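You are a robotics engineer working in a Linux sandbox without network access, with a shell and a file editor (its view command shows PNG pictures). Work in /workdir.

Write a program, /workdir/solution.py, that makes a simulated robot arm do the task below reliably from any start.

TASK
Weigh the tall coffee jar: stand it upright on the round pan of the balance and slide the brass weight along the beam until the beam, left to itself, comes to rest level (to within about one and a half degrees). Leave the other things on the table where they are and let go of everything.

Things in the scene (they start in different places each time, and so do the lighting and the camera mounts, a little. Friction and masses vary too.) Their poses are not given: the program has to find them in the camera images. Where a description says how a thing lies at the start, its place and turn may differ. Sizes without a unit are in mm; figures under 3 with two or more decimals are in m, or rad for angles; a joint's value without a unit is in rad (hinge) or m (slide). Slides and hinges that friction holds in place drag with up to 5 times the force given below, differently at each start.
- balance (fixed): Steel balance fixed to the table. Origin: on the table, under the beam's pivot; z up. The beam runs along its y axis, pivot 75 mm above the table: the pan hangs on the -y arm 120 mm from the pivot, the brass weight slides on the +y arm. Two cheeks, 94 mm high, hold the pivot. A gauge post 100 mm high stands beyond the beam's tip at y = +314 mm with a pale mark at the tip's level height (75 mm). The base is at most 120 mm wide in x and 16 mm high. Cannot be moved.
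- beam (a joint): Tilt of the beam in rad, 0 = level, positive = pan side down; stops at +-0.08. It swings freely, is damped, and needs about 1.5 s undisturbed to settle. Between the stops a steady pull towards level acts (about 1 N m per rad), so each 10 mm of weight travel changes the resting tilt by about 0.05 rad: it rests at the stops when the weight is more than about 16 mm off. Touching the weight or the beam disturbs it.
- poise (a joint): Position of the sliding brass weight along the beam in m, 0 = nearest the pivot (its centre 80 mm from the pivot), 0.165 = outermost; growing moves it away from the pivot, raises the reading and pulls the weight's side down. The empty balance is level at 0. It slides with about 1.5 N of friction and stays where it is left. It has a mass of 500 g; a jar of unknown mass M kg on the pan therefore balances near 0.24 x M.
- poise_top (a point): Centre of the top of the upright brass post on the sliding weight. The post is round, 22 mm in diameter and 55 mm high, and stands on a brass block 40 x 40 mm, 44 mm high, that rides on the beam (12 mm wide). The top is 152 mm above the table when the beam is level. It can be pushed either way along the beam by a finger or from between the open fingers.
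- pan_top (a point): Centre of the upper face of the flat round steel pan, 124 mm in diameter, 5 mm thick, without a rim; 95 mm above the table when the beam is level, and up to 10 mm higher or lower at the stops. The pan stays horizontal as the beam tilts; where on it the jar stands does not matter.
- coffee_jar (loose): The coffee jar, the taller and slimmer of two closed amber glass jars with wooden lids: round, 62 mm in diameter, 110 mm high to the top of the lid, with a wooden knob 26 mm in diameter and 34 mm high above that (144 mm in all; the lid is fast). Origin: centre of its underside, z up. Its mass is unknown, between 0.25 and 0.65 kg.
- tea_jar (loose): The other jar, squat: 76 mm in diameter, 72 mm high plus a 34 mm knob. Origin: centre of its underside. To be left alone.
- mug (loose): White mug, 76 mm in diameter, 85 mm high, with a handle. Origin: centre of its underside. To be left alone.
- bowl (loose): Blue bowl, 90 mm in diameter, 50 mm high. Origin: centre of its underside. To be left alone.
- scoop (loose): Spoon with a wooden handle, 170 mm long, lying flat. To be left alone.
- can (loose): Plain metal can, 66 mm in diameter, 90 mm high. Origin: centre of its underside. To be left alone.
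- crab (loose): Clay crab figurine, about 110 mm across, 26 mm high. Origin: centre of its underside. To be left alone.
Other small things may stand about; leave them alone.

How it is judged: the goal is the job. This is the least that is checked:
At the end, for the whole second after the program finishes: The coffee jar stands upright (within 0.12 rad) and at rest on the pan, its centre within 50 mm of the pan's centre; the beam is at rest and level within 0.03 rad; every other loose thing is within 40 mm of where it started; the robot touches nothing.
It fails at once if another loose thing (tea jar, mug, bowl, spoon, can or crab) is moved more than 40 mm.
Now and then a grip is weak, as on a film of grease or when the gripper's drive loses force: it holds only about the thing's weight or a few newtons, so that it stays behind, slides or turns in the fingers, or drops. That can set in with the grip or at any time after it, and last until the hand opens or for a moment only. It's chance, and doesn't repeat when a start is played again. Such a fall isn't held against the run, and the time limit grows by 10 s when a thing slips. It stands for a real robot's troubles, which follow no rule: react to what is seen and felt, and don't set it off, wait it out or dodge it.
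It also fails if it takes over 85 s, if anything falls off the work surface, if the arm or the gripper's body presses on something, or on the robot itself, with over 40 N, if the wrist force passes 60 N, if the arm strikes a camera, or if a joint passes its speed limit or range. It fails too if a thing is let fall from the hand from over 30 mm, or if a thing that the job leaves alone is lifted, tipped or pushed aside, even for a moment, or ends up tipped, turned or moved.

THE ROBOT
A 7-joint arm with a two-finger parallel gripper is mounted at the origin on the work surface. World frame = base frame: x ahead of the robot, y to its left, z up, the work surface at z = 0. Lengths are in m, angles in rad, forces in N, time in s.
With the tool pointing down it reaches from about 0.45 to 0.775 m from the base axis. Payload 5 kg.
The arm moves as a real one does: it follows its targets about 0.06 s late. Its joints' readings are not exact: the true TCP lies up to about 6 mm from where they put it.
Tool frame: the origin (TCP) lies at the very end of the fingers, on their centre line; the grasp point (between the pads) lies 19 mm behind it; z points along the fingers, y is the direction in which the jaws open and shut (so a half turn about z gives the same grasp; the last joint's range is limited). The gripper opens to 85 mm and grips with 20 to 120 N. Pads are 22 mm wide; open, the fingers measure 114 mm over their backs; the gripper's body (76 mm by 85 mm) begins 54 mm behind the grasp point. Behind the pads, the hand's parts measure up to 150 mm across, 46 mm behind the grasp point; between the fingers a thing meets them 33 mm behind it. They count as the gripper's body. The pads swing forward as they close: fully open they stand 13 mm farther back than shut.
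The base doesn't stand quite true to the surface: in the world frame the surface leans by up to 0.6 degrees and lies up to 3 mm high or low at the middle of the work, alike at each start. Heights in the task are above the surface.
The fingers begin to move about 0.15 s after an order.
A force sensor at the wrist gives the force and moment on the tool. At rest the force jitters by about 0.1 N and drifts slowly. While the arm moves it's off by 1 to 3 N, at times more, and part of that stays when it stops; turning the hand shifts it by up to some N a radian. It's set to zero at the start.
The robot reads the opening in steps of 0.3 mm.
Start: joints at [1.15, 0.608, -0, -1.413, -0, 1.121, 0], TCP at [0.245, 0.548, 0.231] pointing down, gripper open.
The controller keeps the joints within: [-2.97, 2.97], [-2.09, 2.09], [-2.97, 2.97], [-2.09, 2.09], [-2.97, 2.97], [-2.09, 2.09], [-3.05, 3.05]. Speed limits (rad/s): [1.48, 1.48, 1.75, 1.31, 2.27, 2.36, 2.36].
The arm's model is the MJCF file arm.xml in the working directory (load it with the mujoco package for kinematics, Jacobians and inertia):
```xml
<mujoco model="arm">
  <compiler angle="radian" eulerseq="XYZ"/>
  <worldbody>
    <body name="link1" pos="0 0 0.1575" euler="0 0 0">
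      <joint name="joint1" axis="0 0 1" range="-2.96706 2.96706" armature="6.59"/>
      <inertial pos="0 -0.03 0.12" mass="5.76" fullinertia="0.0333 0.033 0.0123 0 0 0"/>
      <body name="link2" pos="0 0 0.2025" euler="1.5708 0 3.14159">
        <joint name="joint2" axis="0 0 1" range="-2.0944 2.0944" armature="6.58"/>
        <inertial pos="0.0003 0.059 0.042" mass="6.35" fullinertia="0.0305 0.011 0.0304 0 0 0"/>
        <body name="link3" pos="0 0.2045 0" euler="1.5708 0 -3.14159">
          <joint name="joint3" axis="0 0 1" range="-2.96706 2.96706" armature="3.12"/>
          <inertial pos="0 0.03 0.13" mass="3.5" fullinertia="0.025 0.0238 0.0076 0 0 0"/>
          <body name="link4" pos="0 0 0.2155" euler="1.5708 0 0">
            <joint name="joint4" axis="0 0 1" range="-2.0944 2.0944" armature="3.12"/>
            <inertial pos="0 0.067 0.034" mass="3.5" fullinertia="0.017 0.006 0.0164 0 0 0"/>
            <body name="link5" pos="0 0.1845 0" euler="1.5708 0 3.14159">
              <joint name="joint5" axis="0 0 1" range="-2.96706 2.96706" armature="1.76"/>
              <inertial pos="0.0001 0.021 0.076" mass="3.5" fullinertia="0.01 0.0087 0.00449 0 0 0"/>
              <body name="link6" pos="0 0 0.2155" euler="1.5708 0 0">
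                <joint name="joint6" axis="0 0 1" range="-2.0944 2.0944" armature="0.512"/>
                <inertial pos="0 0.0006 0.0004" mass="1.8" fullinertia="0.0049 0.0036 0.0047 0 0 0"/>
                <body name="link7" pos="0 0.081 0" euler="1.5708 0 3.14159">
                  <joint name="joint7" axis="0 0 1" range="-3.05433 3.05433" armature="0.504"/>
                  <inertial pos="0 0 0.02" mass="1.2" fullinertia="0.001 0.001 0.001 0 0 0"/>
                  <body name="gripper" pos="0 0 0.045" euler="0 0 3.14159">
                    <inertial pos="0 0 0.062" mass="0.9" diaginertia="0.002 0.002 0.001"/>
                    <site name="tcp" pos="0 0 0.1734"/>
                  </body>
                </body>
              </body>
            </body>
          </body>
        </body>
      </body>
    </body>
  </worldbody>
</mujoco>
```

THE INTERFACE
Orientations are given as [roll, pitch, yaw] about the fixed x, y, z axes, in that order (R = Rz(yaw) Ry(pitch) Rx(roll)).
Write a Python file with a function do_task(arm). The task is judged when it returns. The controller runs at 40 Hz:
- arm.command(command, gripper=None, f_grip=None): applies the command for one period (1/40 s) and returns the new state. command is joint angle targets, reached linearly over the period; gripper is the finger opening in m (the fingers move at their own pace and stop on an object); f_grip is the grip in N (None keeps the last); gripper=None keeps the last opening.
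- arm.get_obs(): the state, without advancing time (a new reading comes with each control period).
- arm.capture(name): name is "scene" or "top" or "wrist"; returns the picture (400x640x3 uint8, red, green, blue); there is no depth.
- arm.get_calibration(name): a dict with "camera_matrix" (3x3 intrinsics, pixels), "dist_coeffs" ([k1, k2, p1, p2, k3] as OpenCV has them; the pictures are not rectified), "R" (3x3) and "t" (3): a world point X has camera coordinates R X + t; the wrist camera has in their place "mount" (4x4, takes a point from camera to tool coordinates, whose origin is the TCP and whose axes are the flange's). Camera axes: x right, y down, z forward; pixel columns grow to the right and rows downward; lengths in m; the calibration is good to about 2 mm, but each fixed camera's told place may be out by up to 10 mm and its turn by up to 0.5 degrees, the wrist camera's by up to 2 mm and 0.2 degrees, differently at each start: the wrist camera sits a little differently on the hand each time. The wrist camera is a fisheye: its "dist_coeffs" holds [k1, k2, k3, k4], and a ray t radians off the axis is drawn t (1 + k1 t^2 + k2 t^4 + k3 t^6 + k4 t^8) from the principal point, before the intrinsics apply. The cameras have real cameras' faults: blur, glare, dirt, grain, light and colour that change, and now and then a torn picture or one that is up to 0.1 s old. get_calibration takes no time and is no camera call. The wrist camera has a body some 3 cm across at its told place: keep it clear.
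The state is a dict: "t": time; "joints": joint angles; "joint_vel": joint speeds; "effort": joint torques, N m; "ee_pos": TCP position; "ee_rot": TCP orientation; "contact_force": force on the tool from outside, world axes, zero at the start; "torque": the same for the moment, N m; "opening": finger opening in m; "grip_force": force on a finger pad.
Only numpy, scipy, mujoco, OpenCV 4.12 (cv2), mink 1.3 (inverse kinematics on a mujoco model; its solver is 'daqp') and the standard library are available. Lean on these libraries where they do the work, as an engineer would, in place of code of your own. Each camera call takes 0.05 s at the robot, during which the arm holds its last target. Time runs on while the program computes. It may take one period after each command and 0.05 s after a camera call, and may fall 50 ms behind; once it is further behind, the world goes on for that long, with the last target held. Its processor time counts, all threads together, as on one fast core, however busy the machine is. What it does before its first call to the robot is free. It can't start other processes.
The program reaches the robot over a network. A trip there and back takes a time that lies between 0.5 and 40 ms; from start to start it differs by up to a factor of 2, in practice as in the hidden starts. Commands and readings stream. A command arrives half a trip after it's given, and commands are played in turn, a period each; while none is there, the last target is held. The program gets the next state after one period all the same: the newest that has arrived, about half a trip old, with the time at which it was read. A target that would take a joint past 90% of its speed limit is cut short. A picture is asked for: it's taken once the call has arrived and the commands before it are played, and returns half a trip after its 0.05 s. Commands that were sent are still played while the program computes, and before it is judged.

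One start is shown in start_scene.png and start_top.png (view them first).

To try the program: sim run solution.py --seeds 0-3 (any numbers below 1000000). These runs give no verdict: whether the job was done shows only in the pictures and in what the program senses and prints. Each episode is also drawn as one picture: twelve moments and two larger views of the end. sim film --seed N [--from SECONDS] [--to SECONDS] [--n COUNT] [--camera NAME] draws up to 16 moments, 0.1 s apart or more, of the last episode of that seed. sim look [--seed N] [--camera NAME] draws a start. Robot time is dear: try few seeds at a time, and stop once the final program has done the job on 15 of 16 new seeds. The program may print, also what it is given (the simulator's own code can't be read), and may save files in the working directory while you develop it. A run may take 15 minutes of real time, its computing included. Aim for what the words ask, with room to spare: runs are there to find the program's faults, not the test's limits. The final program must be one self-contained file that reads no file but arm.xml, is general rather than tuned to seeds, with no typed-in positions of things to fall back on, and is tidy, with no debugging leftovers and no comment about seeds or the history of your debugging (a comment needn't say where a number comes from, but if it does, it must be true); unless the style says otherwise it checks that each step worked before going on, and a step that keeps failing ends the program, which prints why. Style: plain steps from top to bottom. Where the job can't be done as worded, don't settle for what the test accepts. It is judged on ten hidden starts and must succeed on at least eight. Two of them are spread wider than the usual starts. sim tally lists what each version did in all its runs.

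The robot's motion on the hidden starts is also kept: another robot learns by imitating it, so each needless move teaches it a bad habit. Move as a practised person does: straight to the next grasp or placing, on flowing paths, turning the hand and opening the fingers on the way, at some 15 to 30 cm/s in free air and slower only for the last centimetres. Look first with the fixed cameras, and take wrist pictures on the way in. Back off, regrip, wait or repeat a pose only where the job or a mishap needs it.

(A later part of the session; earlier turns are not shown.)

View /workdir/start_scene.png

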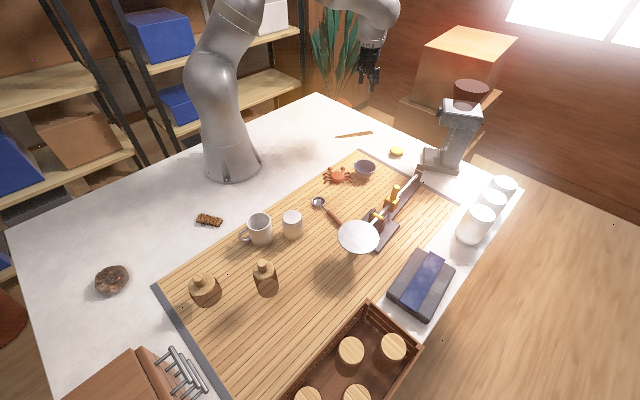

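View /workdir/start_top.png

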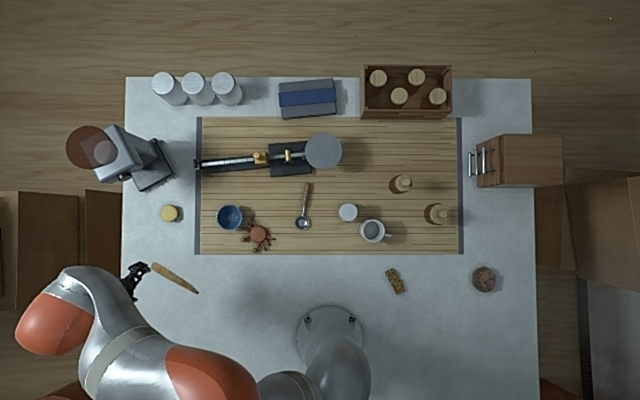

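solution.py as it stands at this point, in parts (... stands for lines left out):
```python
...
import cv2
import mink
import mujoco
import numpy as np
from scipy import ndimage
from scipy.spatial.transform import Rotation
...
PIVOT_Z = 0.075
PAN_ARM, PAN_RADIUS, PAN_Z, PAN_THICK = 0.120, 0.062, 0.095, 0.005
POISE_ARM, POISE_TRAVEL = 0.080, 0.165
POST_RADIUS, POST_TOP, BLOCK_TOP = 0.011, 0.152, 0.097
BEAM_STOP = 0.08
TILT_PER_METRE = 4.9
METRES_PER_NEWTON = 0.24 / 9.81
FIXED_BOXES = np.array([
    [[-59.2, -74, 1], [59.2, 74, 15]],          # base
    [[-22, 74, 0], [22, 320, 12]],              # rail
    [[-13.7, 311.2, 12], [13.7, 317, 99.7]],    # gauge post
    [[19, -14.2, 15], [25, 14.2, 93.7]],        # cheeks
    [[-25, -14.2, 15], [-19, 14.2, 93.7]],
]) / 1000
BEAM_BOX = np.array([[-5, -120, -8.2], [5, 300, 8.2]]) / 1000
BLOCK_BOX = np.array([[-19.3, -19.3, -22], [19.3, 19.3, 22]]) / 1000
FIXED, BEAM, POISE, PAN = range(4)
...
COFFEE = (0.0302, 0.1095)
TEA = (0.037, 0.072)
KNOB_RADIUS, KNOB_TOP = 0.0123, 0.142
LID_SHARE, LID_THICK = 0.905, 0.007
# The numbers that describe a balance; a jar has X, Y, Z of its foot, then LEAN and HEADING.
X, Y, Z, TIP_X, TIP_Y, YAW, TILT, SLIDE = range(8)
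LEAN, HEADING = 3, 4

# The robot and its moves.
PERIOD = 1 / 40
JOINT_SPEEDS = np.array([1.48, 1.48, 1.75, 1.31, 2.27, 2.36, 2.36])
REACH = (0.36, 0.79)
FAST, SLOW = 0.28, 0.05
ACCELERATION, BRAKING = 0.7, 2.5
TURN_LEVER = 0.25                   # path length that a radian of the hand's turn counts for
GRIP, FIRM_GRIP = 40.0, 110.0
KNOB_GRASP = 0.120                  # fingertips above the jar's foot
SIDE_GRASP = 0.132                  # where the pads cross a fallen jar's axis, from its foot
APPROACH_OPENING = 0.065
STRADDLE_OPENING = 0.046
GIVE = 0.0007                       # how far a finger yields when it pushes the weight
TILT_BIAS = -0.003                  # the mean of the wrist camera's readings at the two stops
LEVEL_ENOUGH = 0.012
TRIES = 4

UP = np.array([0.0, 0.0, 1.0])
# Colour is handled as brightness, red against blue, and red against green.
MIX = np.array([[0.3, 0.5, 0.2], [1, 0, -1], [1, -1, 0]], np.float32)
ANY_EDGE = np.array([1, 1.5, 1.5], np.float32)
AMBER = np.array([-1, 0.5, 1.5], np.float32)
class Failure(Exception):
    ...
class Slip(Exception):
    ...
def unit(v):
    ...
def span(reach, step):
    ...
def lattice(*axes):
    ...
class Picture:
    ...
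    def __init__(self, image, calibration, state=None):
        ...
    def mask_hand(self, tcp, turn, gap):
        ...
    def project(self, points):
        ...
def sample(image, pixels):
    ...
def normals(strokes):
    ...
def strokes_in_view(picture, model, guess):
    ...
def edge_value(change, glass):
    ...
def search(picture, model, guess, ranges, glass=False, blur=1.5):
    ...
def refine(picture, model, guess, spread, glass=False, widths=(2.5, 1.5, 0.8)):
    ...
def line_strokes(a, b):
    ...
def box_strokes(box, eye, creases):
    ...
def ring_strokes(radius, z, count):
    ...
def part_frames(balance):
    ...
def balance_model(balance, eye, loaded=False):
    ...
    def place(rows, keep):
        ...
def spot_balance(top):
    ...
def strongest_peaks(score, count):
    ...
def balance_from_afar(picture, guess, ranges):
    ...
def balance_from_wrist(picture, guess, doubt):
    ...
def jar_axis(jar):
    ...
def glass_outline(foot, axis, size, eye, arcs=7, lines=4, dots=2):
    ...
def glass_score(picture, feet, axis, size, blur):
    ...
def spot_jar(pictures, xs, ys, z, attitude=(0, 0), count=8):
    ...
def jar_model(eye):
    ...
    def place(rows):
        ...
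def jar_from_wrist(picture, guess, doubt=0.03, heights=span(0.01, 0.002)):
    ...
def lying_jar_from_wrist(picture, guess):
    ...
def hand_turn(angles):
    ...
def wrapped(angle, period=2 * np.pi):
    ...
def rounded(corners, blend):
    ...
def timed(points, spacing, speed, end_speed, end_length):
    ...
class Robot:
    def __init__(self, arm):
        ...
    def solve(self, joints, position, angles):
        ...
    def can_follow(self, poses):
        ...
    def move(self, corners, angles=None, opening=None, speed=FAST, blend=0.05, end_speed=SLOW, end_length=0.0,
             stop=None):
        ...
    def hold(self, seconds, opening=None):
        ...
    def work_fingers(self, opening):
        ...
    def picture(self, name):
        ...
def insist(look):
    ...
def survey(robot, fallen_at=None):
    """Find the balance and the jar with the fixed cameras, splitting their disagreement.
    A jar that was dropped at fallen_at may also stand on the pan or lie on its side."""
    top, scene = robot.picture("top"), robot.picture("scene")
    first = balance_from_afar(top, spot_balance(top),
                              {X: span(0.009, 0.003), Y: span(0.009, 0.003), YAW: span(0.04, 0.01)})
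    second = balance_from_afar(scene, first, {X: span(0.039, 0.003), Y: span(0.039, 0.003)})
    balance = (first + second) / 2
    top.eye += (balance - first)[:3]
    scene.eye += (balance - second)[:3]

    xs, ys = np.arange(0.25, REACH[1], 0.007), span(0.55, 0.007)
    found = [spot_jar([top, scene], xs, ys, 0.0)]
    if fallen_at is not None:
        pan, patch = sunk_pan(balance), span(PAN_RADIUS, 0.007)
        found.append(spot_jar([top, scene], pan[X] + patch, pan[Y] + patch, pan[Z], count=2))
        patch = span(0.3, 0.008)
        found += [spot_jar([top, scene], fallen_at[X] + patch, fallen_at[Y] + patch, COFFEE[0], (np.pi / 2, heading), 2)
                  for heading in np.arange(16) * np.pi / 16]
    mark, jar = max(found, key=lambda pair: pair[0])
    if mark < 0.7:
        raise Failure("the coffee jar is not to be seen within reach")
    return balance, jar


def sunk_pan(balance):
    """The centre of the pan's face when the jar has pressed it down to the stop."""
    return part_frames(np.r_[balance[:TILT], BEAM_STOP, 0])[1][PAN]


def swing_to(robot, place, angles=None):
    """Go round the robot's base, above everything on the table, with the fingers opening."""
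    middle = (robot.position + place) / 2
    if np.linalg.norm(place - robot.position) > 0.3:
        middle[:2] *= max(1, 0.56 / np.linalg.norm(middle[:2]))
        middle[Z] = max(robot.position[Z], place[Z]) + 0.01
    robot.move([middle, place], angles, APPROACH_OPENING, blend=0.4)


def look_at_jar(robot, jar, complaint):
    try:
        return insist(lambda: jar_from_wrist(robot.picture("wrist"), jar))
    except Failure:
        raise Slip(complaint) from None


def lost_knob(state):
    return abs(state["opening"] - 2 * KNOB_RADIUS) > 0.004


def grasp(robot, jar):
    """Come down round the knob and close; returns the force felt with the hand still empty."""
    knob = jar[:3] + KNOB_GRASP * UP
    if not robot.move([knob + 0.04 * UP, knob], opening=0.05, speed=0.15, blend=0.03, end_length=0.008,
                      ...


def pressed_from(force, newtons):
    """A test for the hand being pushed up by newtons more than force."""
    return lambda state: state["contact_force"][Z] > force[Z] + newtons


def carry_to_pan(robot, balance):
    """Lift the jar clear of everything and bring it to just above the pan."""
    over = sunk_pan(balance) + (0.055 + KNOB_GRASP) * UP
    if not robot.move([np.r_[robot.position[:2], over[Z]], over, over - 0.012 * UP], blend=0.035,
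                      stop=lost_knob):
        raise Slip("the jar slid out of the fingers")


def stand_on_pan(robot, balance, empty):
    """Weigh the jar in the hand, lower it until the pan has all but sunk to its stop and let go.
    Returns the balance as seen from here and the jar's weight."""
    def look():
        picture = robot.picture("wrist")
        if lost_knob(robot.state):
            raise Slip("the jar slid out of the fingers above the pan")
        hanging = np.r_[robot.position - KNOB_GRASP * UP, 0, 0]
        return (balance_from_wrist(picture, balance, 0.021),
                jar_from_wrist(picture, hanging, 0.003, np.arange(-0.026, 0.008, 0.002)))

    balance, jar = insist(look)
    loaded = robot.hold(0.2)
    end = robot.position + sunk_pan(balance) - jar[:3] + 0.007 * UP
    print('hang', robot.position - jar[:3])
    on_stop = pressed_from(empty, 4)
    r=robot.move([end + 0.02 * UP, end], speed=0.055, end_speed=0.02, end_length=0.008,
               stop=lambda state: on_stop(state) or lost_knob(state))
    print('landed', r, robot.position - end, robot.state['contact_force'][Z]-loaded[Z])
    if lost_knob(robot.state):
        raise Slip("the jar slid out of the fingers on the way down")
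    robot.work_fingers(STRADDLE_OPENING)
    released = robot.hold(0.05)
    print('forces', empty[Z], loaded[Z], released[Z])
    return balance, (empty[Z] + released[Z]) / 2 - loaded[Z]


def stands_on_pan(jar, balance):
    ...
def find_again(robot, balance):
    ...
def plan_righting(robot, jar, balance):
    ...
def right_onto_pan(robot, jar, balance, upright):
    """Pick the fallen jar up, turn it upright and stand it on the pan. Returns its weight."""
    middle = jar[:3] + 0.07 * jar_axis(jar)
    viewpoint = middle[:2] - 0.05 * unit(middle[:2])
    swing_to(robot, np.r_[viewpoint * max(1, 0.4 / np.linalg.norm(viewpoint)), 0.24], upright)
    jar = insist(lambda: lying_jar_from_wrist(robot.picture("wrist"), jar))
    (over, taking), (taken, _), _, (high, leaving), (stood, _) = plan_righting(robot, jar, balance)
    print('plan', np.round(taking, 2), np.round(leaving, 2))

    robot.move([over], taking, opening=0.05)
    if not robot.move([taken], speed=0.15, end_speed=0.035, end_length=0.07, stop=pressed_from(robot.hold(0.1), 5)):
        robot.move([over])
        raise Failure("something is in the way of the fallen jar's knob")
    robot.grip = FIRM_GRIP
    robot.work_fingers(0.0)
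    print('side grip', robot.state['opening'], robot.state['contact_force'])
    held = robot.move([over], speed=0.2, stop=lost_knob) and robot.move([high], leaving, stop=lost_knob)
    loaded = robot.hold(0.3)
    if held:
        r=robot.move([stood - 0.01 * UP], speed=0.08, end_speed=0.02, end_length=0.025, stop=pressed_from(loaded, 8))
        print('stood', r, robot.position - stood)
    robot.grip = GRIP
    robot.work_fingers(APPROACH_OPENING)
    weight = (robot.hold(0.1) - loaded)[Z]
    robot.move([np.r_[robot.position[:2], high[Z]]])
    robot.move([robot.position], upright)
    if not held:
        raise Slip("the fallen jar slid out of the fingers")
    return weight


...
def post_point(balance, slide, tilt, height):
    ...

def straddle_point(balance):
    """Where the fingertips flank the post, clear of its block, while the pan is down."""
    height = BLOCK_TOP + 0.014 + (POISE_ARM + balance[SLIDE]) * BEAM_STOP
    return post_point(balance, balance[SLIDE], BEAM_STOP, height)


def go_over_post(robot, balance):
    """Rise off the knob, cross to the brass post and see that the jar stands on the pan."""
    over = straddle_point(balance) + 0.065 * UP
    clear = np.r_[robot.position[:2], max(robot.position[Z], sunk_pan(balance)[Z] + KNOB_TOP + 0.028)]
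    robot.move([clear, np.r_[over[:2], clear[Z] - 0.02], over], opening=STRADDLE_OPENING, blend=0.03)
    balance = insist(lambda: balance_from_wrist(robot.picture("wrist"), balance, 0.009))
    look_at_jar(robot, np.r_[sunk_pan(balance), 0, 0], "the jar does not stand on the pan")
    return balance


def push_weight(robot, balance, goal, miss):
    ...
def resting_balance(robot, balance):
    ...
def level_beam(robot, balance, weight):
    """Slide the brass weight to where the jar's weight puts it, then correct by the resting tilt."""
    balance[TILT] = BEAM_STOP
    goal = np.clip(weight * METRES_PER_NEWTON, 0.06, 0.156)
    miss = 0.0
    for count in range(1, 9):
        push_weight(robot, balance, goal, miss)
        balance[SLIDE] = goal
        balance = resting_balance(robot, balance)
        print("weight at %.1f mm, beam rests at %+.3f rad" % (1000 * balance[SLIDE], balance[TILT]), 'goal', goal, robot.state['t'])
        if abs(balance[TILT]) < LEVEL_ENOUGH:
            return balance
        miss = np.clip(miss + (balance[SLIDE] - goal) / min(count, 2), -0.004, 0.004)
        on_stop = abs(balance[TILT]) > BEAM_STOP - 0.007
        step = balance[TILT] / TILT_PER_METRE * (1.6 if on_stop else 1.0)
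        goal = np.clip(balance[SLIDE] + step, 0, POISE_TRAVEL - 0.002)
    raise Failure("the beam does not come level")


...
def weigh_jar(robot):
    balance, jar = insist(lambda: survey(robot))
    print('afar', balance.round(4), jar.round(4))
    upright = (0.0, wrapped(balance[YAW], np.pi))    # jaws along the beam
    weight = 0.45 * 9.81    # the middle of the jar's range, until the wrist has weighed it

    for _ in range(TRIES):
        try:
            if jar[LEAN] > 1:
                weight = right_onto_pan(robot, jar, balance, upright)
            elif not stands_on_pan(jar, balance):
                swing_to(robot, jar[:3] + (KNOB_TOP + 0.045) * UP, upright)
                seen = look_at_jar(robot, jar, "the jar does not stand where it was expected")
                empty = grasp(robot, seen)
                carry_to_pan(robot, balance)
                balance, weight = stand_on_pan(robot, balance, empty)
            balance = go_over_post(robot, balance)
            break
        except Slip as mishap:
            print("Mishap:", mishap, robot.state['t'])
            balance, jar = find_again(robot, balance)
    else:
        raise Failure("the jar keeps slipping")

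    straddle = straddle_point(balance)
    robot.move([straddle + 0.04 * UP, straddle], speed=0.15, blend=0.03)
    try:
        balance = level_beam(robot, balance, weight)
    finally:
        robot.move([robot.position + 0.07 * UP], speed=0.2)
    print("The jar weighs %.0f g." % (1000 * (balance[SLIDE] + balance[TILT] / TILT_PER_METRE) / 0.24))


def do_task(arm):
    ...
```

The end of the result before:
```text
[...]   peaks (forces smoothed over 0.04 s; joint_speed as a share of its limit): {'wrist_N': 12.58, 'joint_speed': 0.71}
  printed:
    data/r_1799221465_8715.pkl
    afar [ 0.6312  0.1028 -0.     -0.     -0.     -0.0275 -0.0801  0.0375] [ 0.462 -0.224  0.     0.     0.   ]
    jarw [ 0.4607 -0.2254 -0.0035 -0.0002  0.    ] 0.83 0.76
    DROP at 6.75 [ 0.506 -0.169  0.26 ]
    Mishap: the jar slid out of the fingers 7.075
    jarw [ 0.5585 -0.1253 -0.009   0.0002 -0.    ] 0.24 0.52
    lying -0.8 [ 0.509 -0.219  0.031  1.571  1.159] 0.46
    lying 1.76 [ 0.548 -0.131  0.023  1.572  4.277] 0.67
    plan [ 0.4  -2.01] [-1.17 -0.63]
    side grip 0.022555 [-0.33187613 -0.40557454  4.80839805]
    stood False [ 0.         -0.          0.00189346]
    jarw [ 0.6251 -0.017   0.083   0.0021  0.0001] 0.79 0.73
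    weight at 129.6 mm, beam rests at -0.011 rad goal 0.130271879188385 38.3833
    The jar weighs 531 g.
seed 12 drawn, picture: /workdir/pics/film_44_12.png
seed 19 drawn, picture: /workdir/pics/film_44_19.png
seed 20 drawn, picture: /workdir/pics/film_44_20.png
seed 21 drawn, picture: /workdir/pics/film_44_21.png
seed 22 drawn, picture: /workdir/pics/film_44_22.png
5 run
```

```bash
cd /workdir; python - <<'E'
import re
s=open('solution.py').read()
def rep(a,b):
    global s
    assert a in s,a
    s=s.replace(a,b)
def between(a,b,new):
    global s
    i=s.index(a); j=s.index(b,i); s=s[:i]+new+s[j:]
between("def swing_to(","def look_at_jar",'''def swing_to(robot, place, angles=None):
    """Go over everything on the table, bending round the robot's base, with the fingers opening."""
    share = np.linspace(0, 1, 7)
    path = robot.position + share[:, None] * (place - robot.position)
    radius = np.linalg.norm(path[:, :2], axis=1)
    first, last = np.minimum(radius[[0, -1]], 0.5)
    path[:, :2] *= np.maximum(1, (first + share * (last - first)) / radius)[:, None]
    path[:, Z] += 0.03 * np.linalg.norm(place - robot.position) * np.sin(np.pi * share)
    robot.move(path[1:], angles, APPROACH_OPENING, blend=0.4)


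def grasp_angles(jar, balance, upright):
    """The hand upright, unless the jar or the pan is so near or far that the wrist must lean into reach."""
    radius = np.linalg.norm(jar[:2])
    shift = max(0.445 - radius, 0.42 - np.linalg.norm(sunk_pan(balance)[:2]), 0) or min(0.77 - radius, 0)
    return (np.arcsin(shift / WRIST_LENGTH), np.arctan2(jar[Y], jar[X])) if shift else upright


''')
rep("REACH = (0.36, 0.79)","REACH = (0.35, 0.80)\nWRIST_LENGTH = 0.3")
rep("np.arange(0.25, REACH[1], 0.007)","np.arange(0.18, REACH[1], 0.007)")
rep("(KNOB_TOP + 0.045) * UP, upright)","(KNOB_TOP + 0.045) * UP, grasp_angles(jar, balance, upright))")
rep("def carry_to_pan(robot, balance):","def carry_to_pan(robot, balance, yaw):")
rep("over - 0.012 * UP], blend=0.035,\n                      stop","over - 0.012 * UP], (robot.angles[0], yaw),\n                      blend=0.035, stop")
rep("carry_to_pan(robot, balance)\n","carry_to_pan(robot, balance, upright[1])\n")
rep("def go_over_post(robot, balance):","def go_over_post(robot, balance, upright):")
rep("over], opening=STRADDLE_OPENING","over], upright, STRADDLE_OPENING")
rep("go_over_post(robot, balance)\n","go_over_post(robot, balance, upright)\n")
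rep('balance, 0.009))','balance, 0.024))'); rep("balance, 0.021)","balance, 0.024)")
rep("LEVEL_ENOUGH = 0.012","LEVEL_ENOUGH = 0.014")
rep(''', 'goal', goal, robot.state['t'])''',')'); rep(", robot.state['t'])",")")
s=re.sub(r"\n *print\('.*","",s)
rep("    r=robot.move([end + 0.02","    robot.move([end + 0.02"); rep("r=robot.move([stood","robot.move([stood")
rep('''        robot.move([robot.position + 0.07 * UP], speed=0.2)
''','''        robot.move([robot.position + 0.07 * UP], speed=0.2)
    if abs(insist(lambda: balance_from_wrist(robot.picture("wrist"), balance, 0.003))[TILT] - TILT_BIAS) > 0.026:
        raise Failure("the beam left the level as the hand withdrew")
''')
open('solution.py','w').write(s)
w=open('wrap_tail.py').read()
w+='''
def _trace(name):
    f=globals()[name]
    def g(*a,**k):
        r=f(*a,**k); _T.append((name,r)); return r
    globals()[name]=g
_T=[]
_ref=refine
def refine(p,m,g,s,glass=False,widths=(2.5,1.5,.8)):
    r=_ref(p,m,g,s,glass,widths)
    if p.fisheye: print(' fit',r[0].round(4),np.nanmean(r[1][glass] if glass is not False else r[1]).round(2))
    return r
'''
open('wrap_tail.py','w').write(w)
E
sed -n '/^# -* moving/,$p' solution.py
```

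```text
# ---------------------------------------------------------------- moving

def hand_turn(angles):
    """The hand's rotation for (pitch, yaw); at no pitch it points down, the camera towards yaw."""
    return Rotation.from_euler("xyz", [np.pi, *angles])


def wrapped(angle, period=2 * np.pi):
    return (angle + period / 2) % period - period / 2


def rounded(corners, blend):
    """Closely spaced points along a polyline whose corners are cut by curves."""
    points = [corners[0]]
    t = np.linspace(0, 1, 20)[:, None]
    for i, (a, b, c) in enumerate(zip(corners, corners[1:], corners[2:])):
        before = min(blend, np.linalg.norm(a - b) * (1 if i == 0 else 0.5))
        after = min(blend, np.linalg.norm(c - b) * (1 if i == len(corners) - 3 else 0.5))
        points.extend(b + (1 - t) ** 2 * before * unit(a - b) + t ** 2 * after * unit(c - b))
    points = np.array(points + [corners[-1]])
    travelled = np.r_[0, np.cumsum(np.linalg.norm(np.diff(points, axis=0), axis=1))]
    even = np.linspace(0, travelled[-1], int(travelled[-1] / 0.001) + 6)
    return np.stack([np.interp(even, travelled, column) for column in points.T], -1), even[1]


def timed(points, spacing, speed, end_speed, end_length):
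    """Share of the path covered at each period, easing in and out and slowing in bends."""
    bend = np.linalg.norm(np.gradient(np.gradient(points, axis=0), axis=0), axis=1) / spacing ** 2
    cap = np.minimum(speed, np.sqrt(1.5 * ACCELERATION / (ndimage.uniform_filter1d(bend, 5) + 1e-6)))
    travelled = np.arange(len(points)) * spacing
    cap[travelled[-1] - travelled < end_length] = end_speed
    cap[[0, -1]] = 0
    gain = 2 * ACCELERATION * travelled
    squared = np.minimum(np.minimum.accumulate(cap ** 2 - gain) + gain,
                         np.minimum.accumulate((cap ** 2 + gain)[::-1])[::-1] - gain)
    pace = np.sqrt(np.maximum(squared, 0))
    times = np.r_[0, np.cumsum(2 * spacing / (pace[1:] + pace[:-1]))]
    share = np.interp(np.arange(-5 * PERIOD, times[-1] + 6 * PERIOD, PERIOD), times, travelled / travelled[-1])
    return np.convolve(share, np.ones(6) / 6, "valid")


class Robot:
    def __init__(self, arm):
        model = mujoco.MjModel.from_xml_path("arm.xml")
        self.configuration = mink.Configuration(model)
        self.tool_task = mink.FrameTask("tcp", "site", 1.0, 0.5)
        self.elbow_task = mink.PostureTask(model, cost=[0, 0, 0.05, 0, 0, 0, 0])
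        self.elbow_task.set_target(np.zeros(7))
        self.limits = [mink.ConfigurationLimit(model, min_distance_from_limits=0.03)]
        self.arm = arm
        self.state = arm.get_obs()
        self.joints = self.state["joints"].copy()
        self.position = self.state["ee_pos"].copy()
        self.angles = self.state["ee_rot"][1:].copy()
        self.grip = GRIP
        self.home = self.position.copy()

    def solve(self, joints, position, angles):
        self.configuration.update(joints)
        self.tool_task.set_target(mink.SE3.from_rotation_and_translation(
            mink.SO3(hand_turn(angles).as_quat(scalar_first=True)), position))
        for _ in range(2):
            step = mink.solve_ik(self.configuration, [self.tool_task, self.elbow_task], 1.0, "daqp", 1e-5,
                                 limits=self.limits)
            self.configuration.integrate_inplace(step, 1.0)
        if np.linalg.norm(self.tool_task.compute_error(self.configuration) * [1, 1, 1, 0.2, 0.2, 0.2]) > 0.006:
            raise Failure("the arm cannot reach %s" % position.round(3))
        return self.configuration.q.copy()

    def can_follow(self, poses):
        """Whether the arm can pass smoothly through these (position, angles) in turn."""
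        joints, rows = self.joints, [np.r_[pose] for pose in [(self.position, self.angles), *poses]]
        try:
            for pose in np.concatenate([np.linspace(a, b, 25) for a, b in zip(rows, rows[1:])]):
                before, joints = joints, self.solve(joints, pose[:3], pose[3:])
                if np.abs(joints - before).max() > 0.4:
                    return False
        except Failure:
            return False
        return True

    def move(self, corners, angles=None, opening=None, speed=FAST, blend=0.05, end_speed=SLOW, end_length=0.0,
             stop=None):
        """Sweep through corners, turning the hand on the way. Returns False if stop(state) cut it short."""
        corners = np.array([self.position, *corners])
        progress = np.r_[0, np.cumsum(np.linalg.norm(np.diff(corners, axis=0), axis=1) + 1e-6)]
        turning = np.outer(progress / progress[-1], np.subtract(self.angles if angles is None else angles, self.angles))
        points, spacing = rounded(np.c_[corners, TURN_LEVER * (self.angles + turning)], blend)
        if spacing < 1e-5:
            return True
        shares = timed(points, spacing, speed, min(end_speed, speed), end_length)
        even = np.linspace(0, 1, len(points))
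        pose, clock, pace, stopping = points[0], 0.0, 1.0, False
        while clock < len(shares) - 1 and pace > 0:
            clock += pace
            share = np.interp(clock, np.arange(len(shares)), shares)
            before, pose = pose, np.array([np.interp(share, even, column) for column in points.T])
            self.position, self.angles = pose[:3], pose[3:] / TURN_LEVER
            joints = self.solve(self.joints, self.position, self.angles)
            strain = np.max(np.abs(joints - self.joints) / (JOINT_SPEEDS * PERIOD))
            self.joints = joints
            self.state = self.arm.command(joints, opening, self.grip)
            stopping = stopping or (stop is not None and stop(self.state))
            if stopping:
                pace *= 1 - BRAKING * PERIOD ** 2 / (np.linalg.norm(pose - before) + 1e-9)
            else:
                pace = min(1.0, pace + 0.05, pace * 0.65 / (strain + 1e-6))
        return not stopping

    def hold(self, seconds, opening=None):
        """Stay put; returns the mean force felt meanwhile."""
        forces = []
        for _ in range(round(seconds / PERIOD)):
            self.state = self.arm.command(self.joints, opening, self.grip)
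            forces.append(self.state["contact_force"])
        return np.mean(forces, 0)

    def work_fingers(self, opening):
        """Order an opening and wait until the fingers reach it or stop on something."""
        self.hold(0.2, opening)
        for _ in range(40):
            before = self.state["opening"]
            self.hold(0.05)
            if abs(self.state["opening"] - before) < 0.0005:
                break

    def picture(self, name):
        image = self.arm.capture(name)
        self.state = self.arm.get_obs()
        return Picture(image, self.arm.get_calibration(name), self.state)


def insist(look):
    """Look again when a picture is torn or cannot be read."""
    for _ in range(TRIES - 1):
        try:
            return look()
        except Failure as trouble:
            print("looking again:", trouble)
    return look()


# ---------------------------------------------------------------- the jar

def survey(robot, fallen_at=None):
    """Find the balance and the jar with the fixed cameras, splitting their disagreement.
    A jar that was dropped at fallen_at may also stand on the pan or lie on its side."""
    top, scene = robot.picture("top"), robot.picture("scene")
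    first = balance_from_afar(top, spot_balance(top),
                              {X: span(0.009, 0.003), Y: span(0.009, 0.003), YAW: span(0.04, 0.01)})
    second = balance_from_afar(scene, first, {X: span(0.039, 0.003), Y: span(0.039, 0.003)})
    balance = (first + second) / 2
    top.eye += (balance - first)[:3]
    scene.eye += (balance - second)[:3]

    xs, ys = np.arange(0.18, REACH[1], 0.007), span(0.55, 0.007)
    found = [spot_jar([top, scene], xs, ys, 0.0)]
    if fallen_at is not None:
        pan, patch = sunk_pan(balance), span(PAN_RADIUS, 0.007)
        found.append(spot_jar([top, scene], pan[X] + patch, pan[Y] + patch, pan[Z], count=2))
        patch = span(0.3, 0.008)
        found += [spot_jar([top, scene], fallen_at[X] + patch, fallen_at[Y] + patch, COFFEE[0], (np.pi / 2, heading), 2)
                  for heading in np.arange(16) * np.pi / 16]
    mark, jar = max(found, key=lambda pair: pair[0])
    if mark < 0.7:
        raise Failure("the coffee jar is not to be seen within reach")
    return balance, jar


def sunk_pan(balance):
    """The centre of the pan's face when the jar has pressed it down to the stop."""
    return part_frames(np.r_[balance[:TILT], BEAM_STOP, 0])[1][PAN]


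def swing_to(robot, place, angles=None):
    """Go over everything on the table, bending round the robot's base, with the fingers opening."""
    share = np.linspace(0, 1, 7)
    path = robot.position + share[:, None] * (place - robot.position)
    radius = np.linalg.norm(path[:, :2], axis=1)
    first, last = np.minimum(radius[[0, -1]], 0.5)
    path[:, :2] *= np.maximum(1, (first + share * (last - first)) / radius)[:, None]
    path[:, Z] += 0.03 * np.linalg.norm(place - robot.position) * np.sin(np.pi * share)
    robot.move(path[1:], angles, APPROACH_OPENING, blend=0.4)


def grasp_angles(jar, balance, upright):
    """The hand upright, unless the jar or the pan is so near or far that the wrist must lean into reach."""
    radius = np.linalg.norm(jar[:2])
    shift = max(0.445 - radius, 0.42 - np.linalg.norm(sunk_pan(balance)[:2]), 0) or min(0.77 - radius, 0)
    return (np.arcsin(shift / WRIST_LENGTH), np.arctan2(jar[Y], jar[X])) if shift else upright


def look_at_jar(robot, jar, complaint):
    try:
        return insist(lambda: jar_from_wrist(robot.picture("wrist"), jar))
    except Failure:
        raise Slip(complaint) from None


def lost_knob(state):
    return abs(state["opening"] - 2 * KNOB_RADIUS) > 0.004


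def grasp(robot, jar):
    """Come down round the knob and close; returns the force felt with the hand still empty."""
    knob = jar[:3] + KNOB_GRASP * UP
    if not robot.move([knob + 0.04 * UP, knob], opening=0.05, speed=0.15, blend=0.03, end_length=0.008,
                      stop=pressed_from(robot.state["contact_force"], 10)):
        raise Slip("the fingers struck something on the way to the knob")
    empty = robot.hold(0.15, 0.0)
    robot.work_fingers(0.0)
    if lost_knob(robot.state):
        raise Slip("the fingers did not close on the knob")
    return empty


def pressed_from(force, newtons):
    """A test for the hand being pushed up by newtons more than force."""
    return lambda state: state["contact_force"][Z] > force[Z] + newtons


def carry_to_pan(robot, balance, yaw):
    """Lift the jar clear of everything and bring it to just above the pan."""
    over = sunk_pan(balance) + (0.055 + KNOB_GRASP) * UP
    if not robot.move([np.r_[robot.position[:2], over[Z]], over, over - 0.012 * UP], (robot.angles[0], yaw),
                      blend=0.035, stop=lost_knob):
        raise Slip("the jar slid out of the fingers")


def stand_on_pan(robot, balance, empty):
    """Weigh the jar in the hand, lower it until the pan has all but sunk to its stop and let go.
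    Returns the balance as seen from here and the jar's weight."""
    def look():
        picture = robot.picture("wrist")
        if lost_knob(robot.state):
            raise Slip("the jar slid out of the fingers above the pan")
        hanging = np.r_[robot.position - KNOB_GRASP * UP, 0, 0]
        return (balance_from_wrist(picture, balance, 0.024),
                jar_from_wrist(picture, hanging, 0.003, np.arange(-0.026, 0.008, 0.002)))

    balance, jar = insist(look)
    loaded = robot.hold(0.2)
    end = robot.position + sunk_pan(balance) - jar[:3] + 0.007 * UP
    on_stop = pressed_from(empty, 4)
    robot.move([end + 0.02 * UP, end], speed=0.055, end_speed=0.02, end_length=0.008,
               stop=lambda state: on_stop(state) or lost_knob(state))
    if lost_knob(robot.state):
        raise Slip("the jar slid out of the fingers on the way down")
    robot.work_fingers(STRADDLE_OPENING)
    released = robot.hold(0.05)
    return balance, (empty[Z] + released[Z]) / 2 - loaded[Z]


def stands_on_pan(jar, balance):
    offset = jar[:3] - sunk_pan(balance)
    return np.linalg.norm(offset[:2]) < 0.035 and abs(offset[Z]) < 0.03


def find_again(robot, balance):
    """After a slip: look under the hand, and failing that step aside for the fixed cameras."""
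    robot.move([np.r_[robot.position[:2], max(robot.position[Z] + 0.03, KNOB_TOP + 0.045)]],
               opening=APPROACH_OPENING)
    robot.hold(0.3)
    pan = sunk_pan(balance)
    floor = pan[Z] if np.linalg.norm((robot.position - pan)[:2]) < PAN_RADIUS else 0.0
    try:
        return balance, jar_from_wrist(robot.picture("wrist"), np.r_[robot.position[:2], floor, 0, 0])
    except Failure:
        fallen_at = robot.position
        swing_to(robot, robot.home)
        return insist(lambda: survey(robot, fallen_at))


def plan_righting(robot, jar, balance):
    """Hand poses that take the fallen jar by its knob and stand it on the pan. The hand leans over
    the knob's end at first, and ends leaning the other way, towards one side of the robot's base."""
    axis, pan = jar_axis(jar), sunk_pan(balance)
    knob = jar[:3] + SIDE_GRASP * axis
    bearing = np.arctan2(knob[Y], knob[X])
    for lean, camera_side in lattice([0.4, 0.2, 0.0], [1, -1]):
        behind = np.pi * (camera_side < 0)
        taking = (camera_side * lean, bearing + wrapped(jar[HEADING] + behind - bearing))
        taken = knob + 0.014 * hand_turn(taking).apply(UP)
        over = np.r_[(taken + 0.1 * lean * axis)[:2], 0.29]
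        for aside in (0.6, -0.6, 0.85, -0.85, 1.1, -1.1):
            leaving = (camera_side * (lean - np.pi / 2), np.arctan2(pan[Y], pan[X]) + wrapped(aside + behind))
            stood = pan + SIDE_GRASP * UP + 0.014 * hand_turn(leaving).apply(UP)
            poses = [(over, taking), (taken, taking), (over, taking), (stood + 0.07 * UP, leaving), (stood, leaving)]
            if robot.can_follow(poses):
                return poses
    raise Failure("the fallen jar lies where the arm cannot pick it up")


def right_onto_pan(robot, jar, balance, upright):
    """Pick the fallen jar up, turn it upright and stand it on the pan. Returns its weight."""
    middle = jar[:3] + 0.07 * jar_axis(jar)
    viewpoint = middle[:2] - 0.05 * unit(middle[:2])
    swing_to(robot, np.r_[viewpoint * max(1, 0.4 / np.linalg.norm(viewpoint)), 0.24], upright)
    jar = insist(lambda: lying_jar_from_wrist(robot.picture("wrist"), jar))
    (over, taking), (taken, _), _, (high, leaving), (stood, _) = plan_righting(robot, jar, balance)

    robot.move([over], taking, opening=0.05)
    if not robot.move([taken], speed=0.15, end_speed=0.035, end_length=0.07, stop=pressed_from(robot.hold(0.1), 5)):
        robot.move([over])
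        raise Failure("something is in the way of the fallen jar's knob")
    robot.grip = FIRM_GRIP
    robot.work_fingers(0.0)
    held = robot.move([over], speed=0.2, stop=lost_knob) and robot.move([high], leaving, stop=lost_knob)
    loaded = robot.hold(0.3)
    if held:
        robot.move([stood - 0.01 * UP], speed=0.08, end_speed=0.02, end_length=0.025, stop=pressed_from(loaded, 8))
    robot.grip = GRIP
    robot.work_fingers(APPROACH_OPENING)
    weight = (robot.hold(0.1) - loaded)[Z]
    robot.move([np.r_[robot.position[:2], high[Z]]])
    robot.move([robot.position], upright)
    if not held:
        raise Slip("the fallen jar slid out of the fingers")
    return weight


# ---------------------------------------------------------------- the weight

def post_point(balance, slide, tilt, height):
    """The point of the post's axis that lies height above the table."""
    rise = height - PIVOT_Z - (POISE_ARM + slide) * np.sin(tilt)
    along = (POISE_ARM + slide) * np.cos(tilt) - rise * np.tan(tilt)
    return balance[:3] + part_frames(balance)[0][FIXED] @ [0, along, height]


def straddle_point(balance):
    """Where the fingertips flank the post, clear of its block, while the pan is down."""
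    height = BLOCK_TOP + 0.014 + (POISE_ARM + balance[SLIDE]) * BEAM_STOP
    return post_point(balance, balance[SLIDE], BEAM_STOP, height)


def go_over_post(robot, balance, upright):
    """Rise off the knob, cross to the brass post and see that the jar stands on the pan."""
    over = straddle_point(balance) + 0.065 * UP
    clear = np.r_[robot.position[:2], max(robot.position[Z], sunk_pan(balance)[Z] + KNOB_TOP + 0.028)]
    robot.move([clear, np.r_[over[:2], clear[Z] - 0.02], over], upright, STRADDLE_OPENING, blend=0.03)
    balance = insist(lambda: balance_from_wrist(robot.picture("wrist"), balance, 0.024))
    look_at_jar(robot, np.r_[sunk_pan(balance), 0, 0], "the jar does not stand on the pan")
    return balance


def push_weight(robot, balance, goal, miss):
    """Push the post to goal with the finger behind it, then centre the open fingers on it.
    miss is how far outward of their goal earlier pushes have left the weight."""
    way, tilt = np.sign(goal - balance[SLIDE]), balance[TILT]
    along = part_frames(balance)[0][FIXED][:, 1]
    # The fingertips follow the beam's slope, and come lower first if the post has sunk away from them.
    start = robot.position.copy()
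    start[Z] = min(start[Z], post_point(balance, 0, 0, POST_TOP)[Z] + (POISE_ARM + goal) * tilt - 0.016)
    height = start[Z] - post_point(balance, balance[SLIDE], 0, 0)[Z] + (goal - balance[SLIDE]) * tilt
    play = robot.state["opening"] / 2 - POST_RADIUS + GIVE
    # A post that leans towards the finger meets it at the top of the pad, otherwise at the tip.
    touch = height + (0.033 if way * tilt > 0 else 0.0)
    end = post_point(balance, goal, tilt, touch) + (way * play - miss) * along + (height - touch) * UP
    rest = robot.state["contact_force"]
    if not robot.move([start, end], speed=0.15, blend=0.006, end_speed=0.03, end_length=0.008,
                      stop=lambda state: np.linalg.norm(state["contact_force"] - rest) > 25):
        raise Failure("the brass weight does not slide")
    robot.hold(0.05)
    robot.move([post_point(balance, goal, 0.0, height) - miss * along], speed=0.1)


def resting_balance(robot, balance):
    """Watch the beam, touched by nothing, until it has stopped."""
    robot.hold(0.35)
    seen = []
    for _ in range(15):
        seen.append(insist(lambda: balance_from_wrist(robot.picture("wrist"), balance, 0.003)))
        if len(seen) >= 3 and np.ptp(seen[-3:], axis=0)[TILT] < 0.005:
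            balance = np.mean(seen[-2:], axis=0)
            balance[TILT] -= TILT_BIAS
            return balance
        robot.hold(0.1)
    raise Failure("the beam does not come to rest")


def level_beam(robot, balance, weight):
    """Slide the brass weight to where the jar's weight puts it, then correct by the resting tilt."""
    balance[TILT] = BEAM_STOP
    goal = np.clip(weight * METRES_PER_NEWTON, 0.06, 0.156)
    miss = 0.0
    for count in range(1, 9):
        push_weight(robot, balance, goal, miss)
        balance[SLIDE] = goal
        balance = resting_balance(robot, balance)
        print("weight at %.1f mm, beam rests at %+.3f rad" % (1000 * balance[SLIDE], balance[TILT]))
        if abs(balance[TILT]) < LEVEL_ENOUGH:
            return balance
        miss = np.clip(miss + (balance[SLIDE] - goal) / min(count, 2), -0.004, 0.004)
        on_stop = abs(balance[TILT]) > BEAM_STOP - 0.007
        step = balance[TILT] / TILT_PER_METRE * (1.6 if on_stop else 1.0)
        goal = np.clip(balance[SLIDE] + step, 0, POISE_TRAVEL - 0.002)
    raise Failure("the beam does not come level")


# ---------------------------------------------------------------- the job

def weigh_jar(robot):
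    balance, jar = insist(lambda: survey(robot))
    upright = (0.0, wrapped(balance[YAW], np.pi))    # jaws along the beam
    weight = 0.45 * 9.81    # the middle of the jar's range, until the wrist has weighed it

    for _ in range(TRIES):
        try:
            if jar[LEAN] > 1:
                weight = right_onto_pan(robot, jar, balance, upright)
            elif not stands_on_pan(jar, balance):
                swing_to(robot, jar[:3] + (KNOB_TOP + 0.045) * UP, grasp_angles(jar, balance, upright))
                seen = look_at_jar(robot, jar, "the jar does not stand where it was expected")
                empty = grasp(robot, seen)
                carry_to_pan(robot, balance, upright[1])
                balance, weight = stand_on_pan(robot, balance, empty)
            balance = go_over_post(robot, balance, upright)
            break
        except Slip as mishap:
            print("Mishap:", mishap)
            balance, jar = find_again(robot, balance)
    else:
        raise Failure("the jar keeps slipping")

    straddle = straddle_point(balance)
    robot.move([straddle + 0.04 * UP, straddle], speed=0.15, blend=0.03)
    try:
        balance = level_beam(robot, balance, weight)
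    finally:
        robot.move([robot.position + 0.07 * UP], speed=0.2)
    if abs(insist(lambda: balance_from_wrist(robot.picture("wrist"), balance, 0.003))[TILT] - TILT_BIAS) > 0.026:
        raise Failure("the beam left the level as the hand withdrew")
    print("The jar weighs %.0f g." % (1000 * (balance[SLIDE] + balance[TILT] / TILT_PER_METRE) / 0.24))


def do_task(arm):
    try:
        weigh_jar(Robot(arm))
    except Failure as trouble:
        print("Stopped:", trouble)
```

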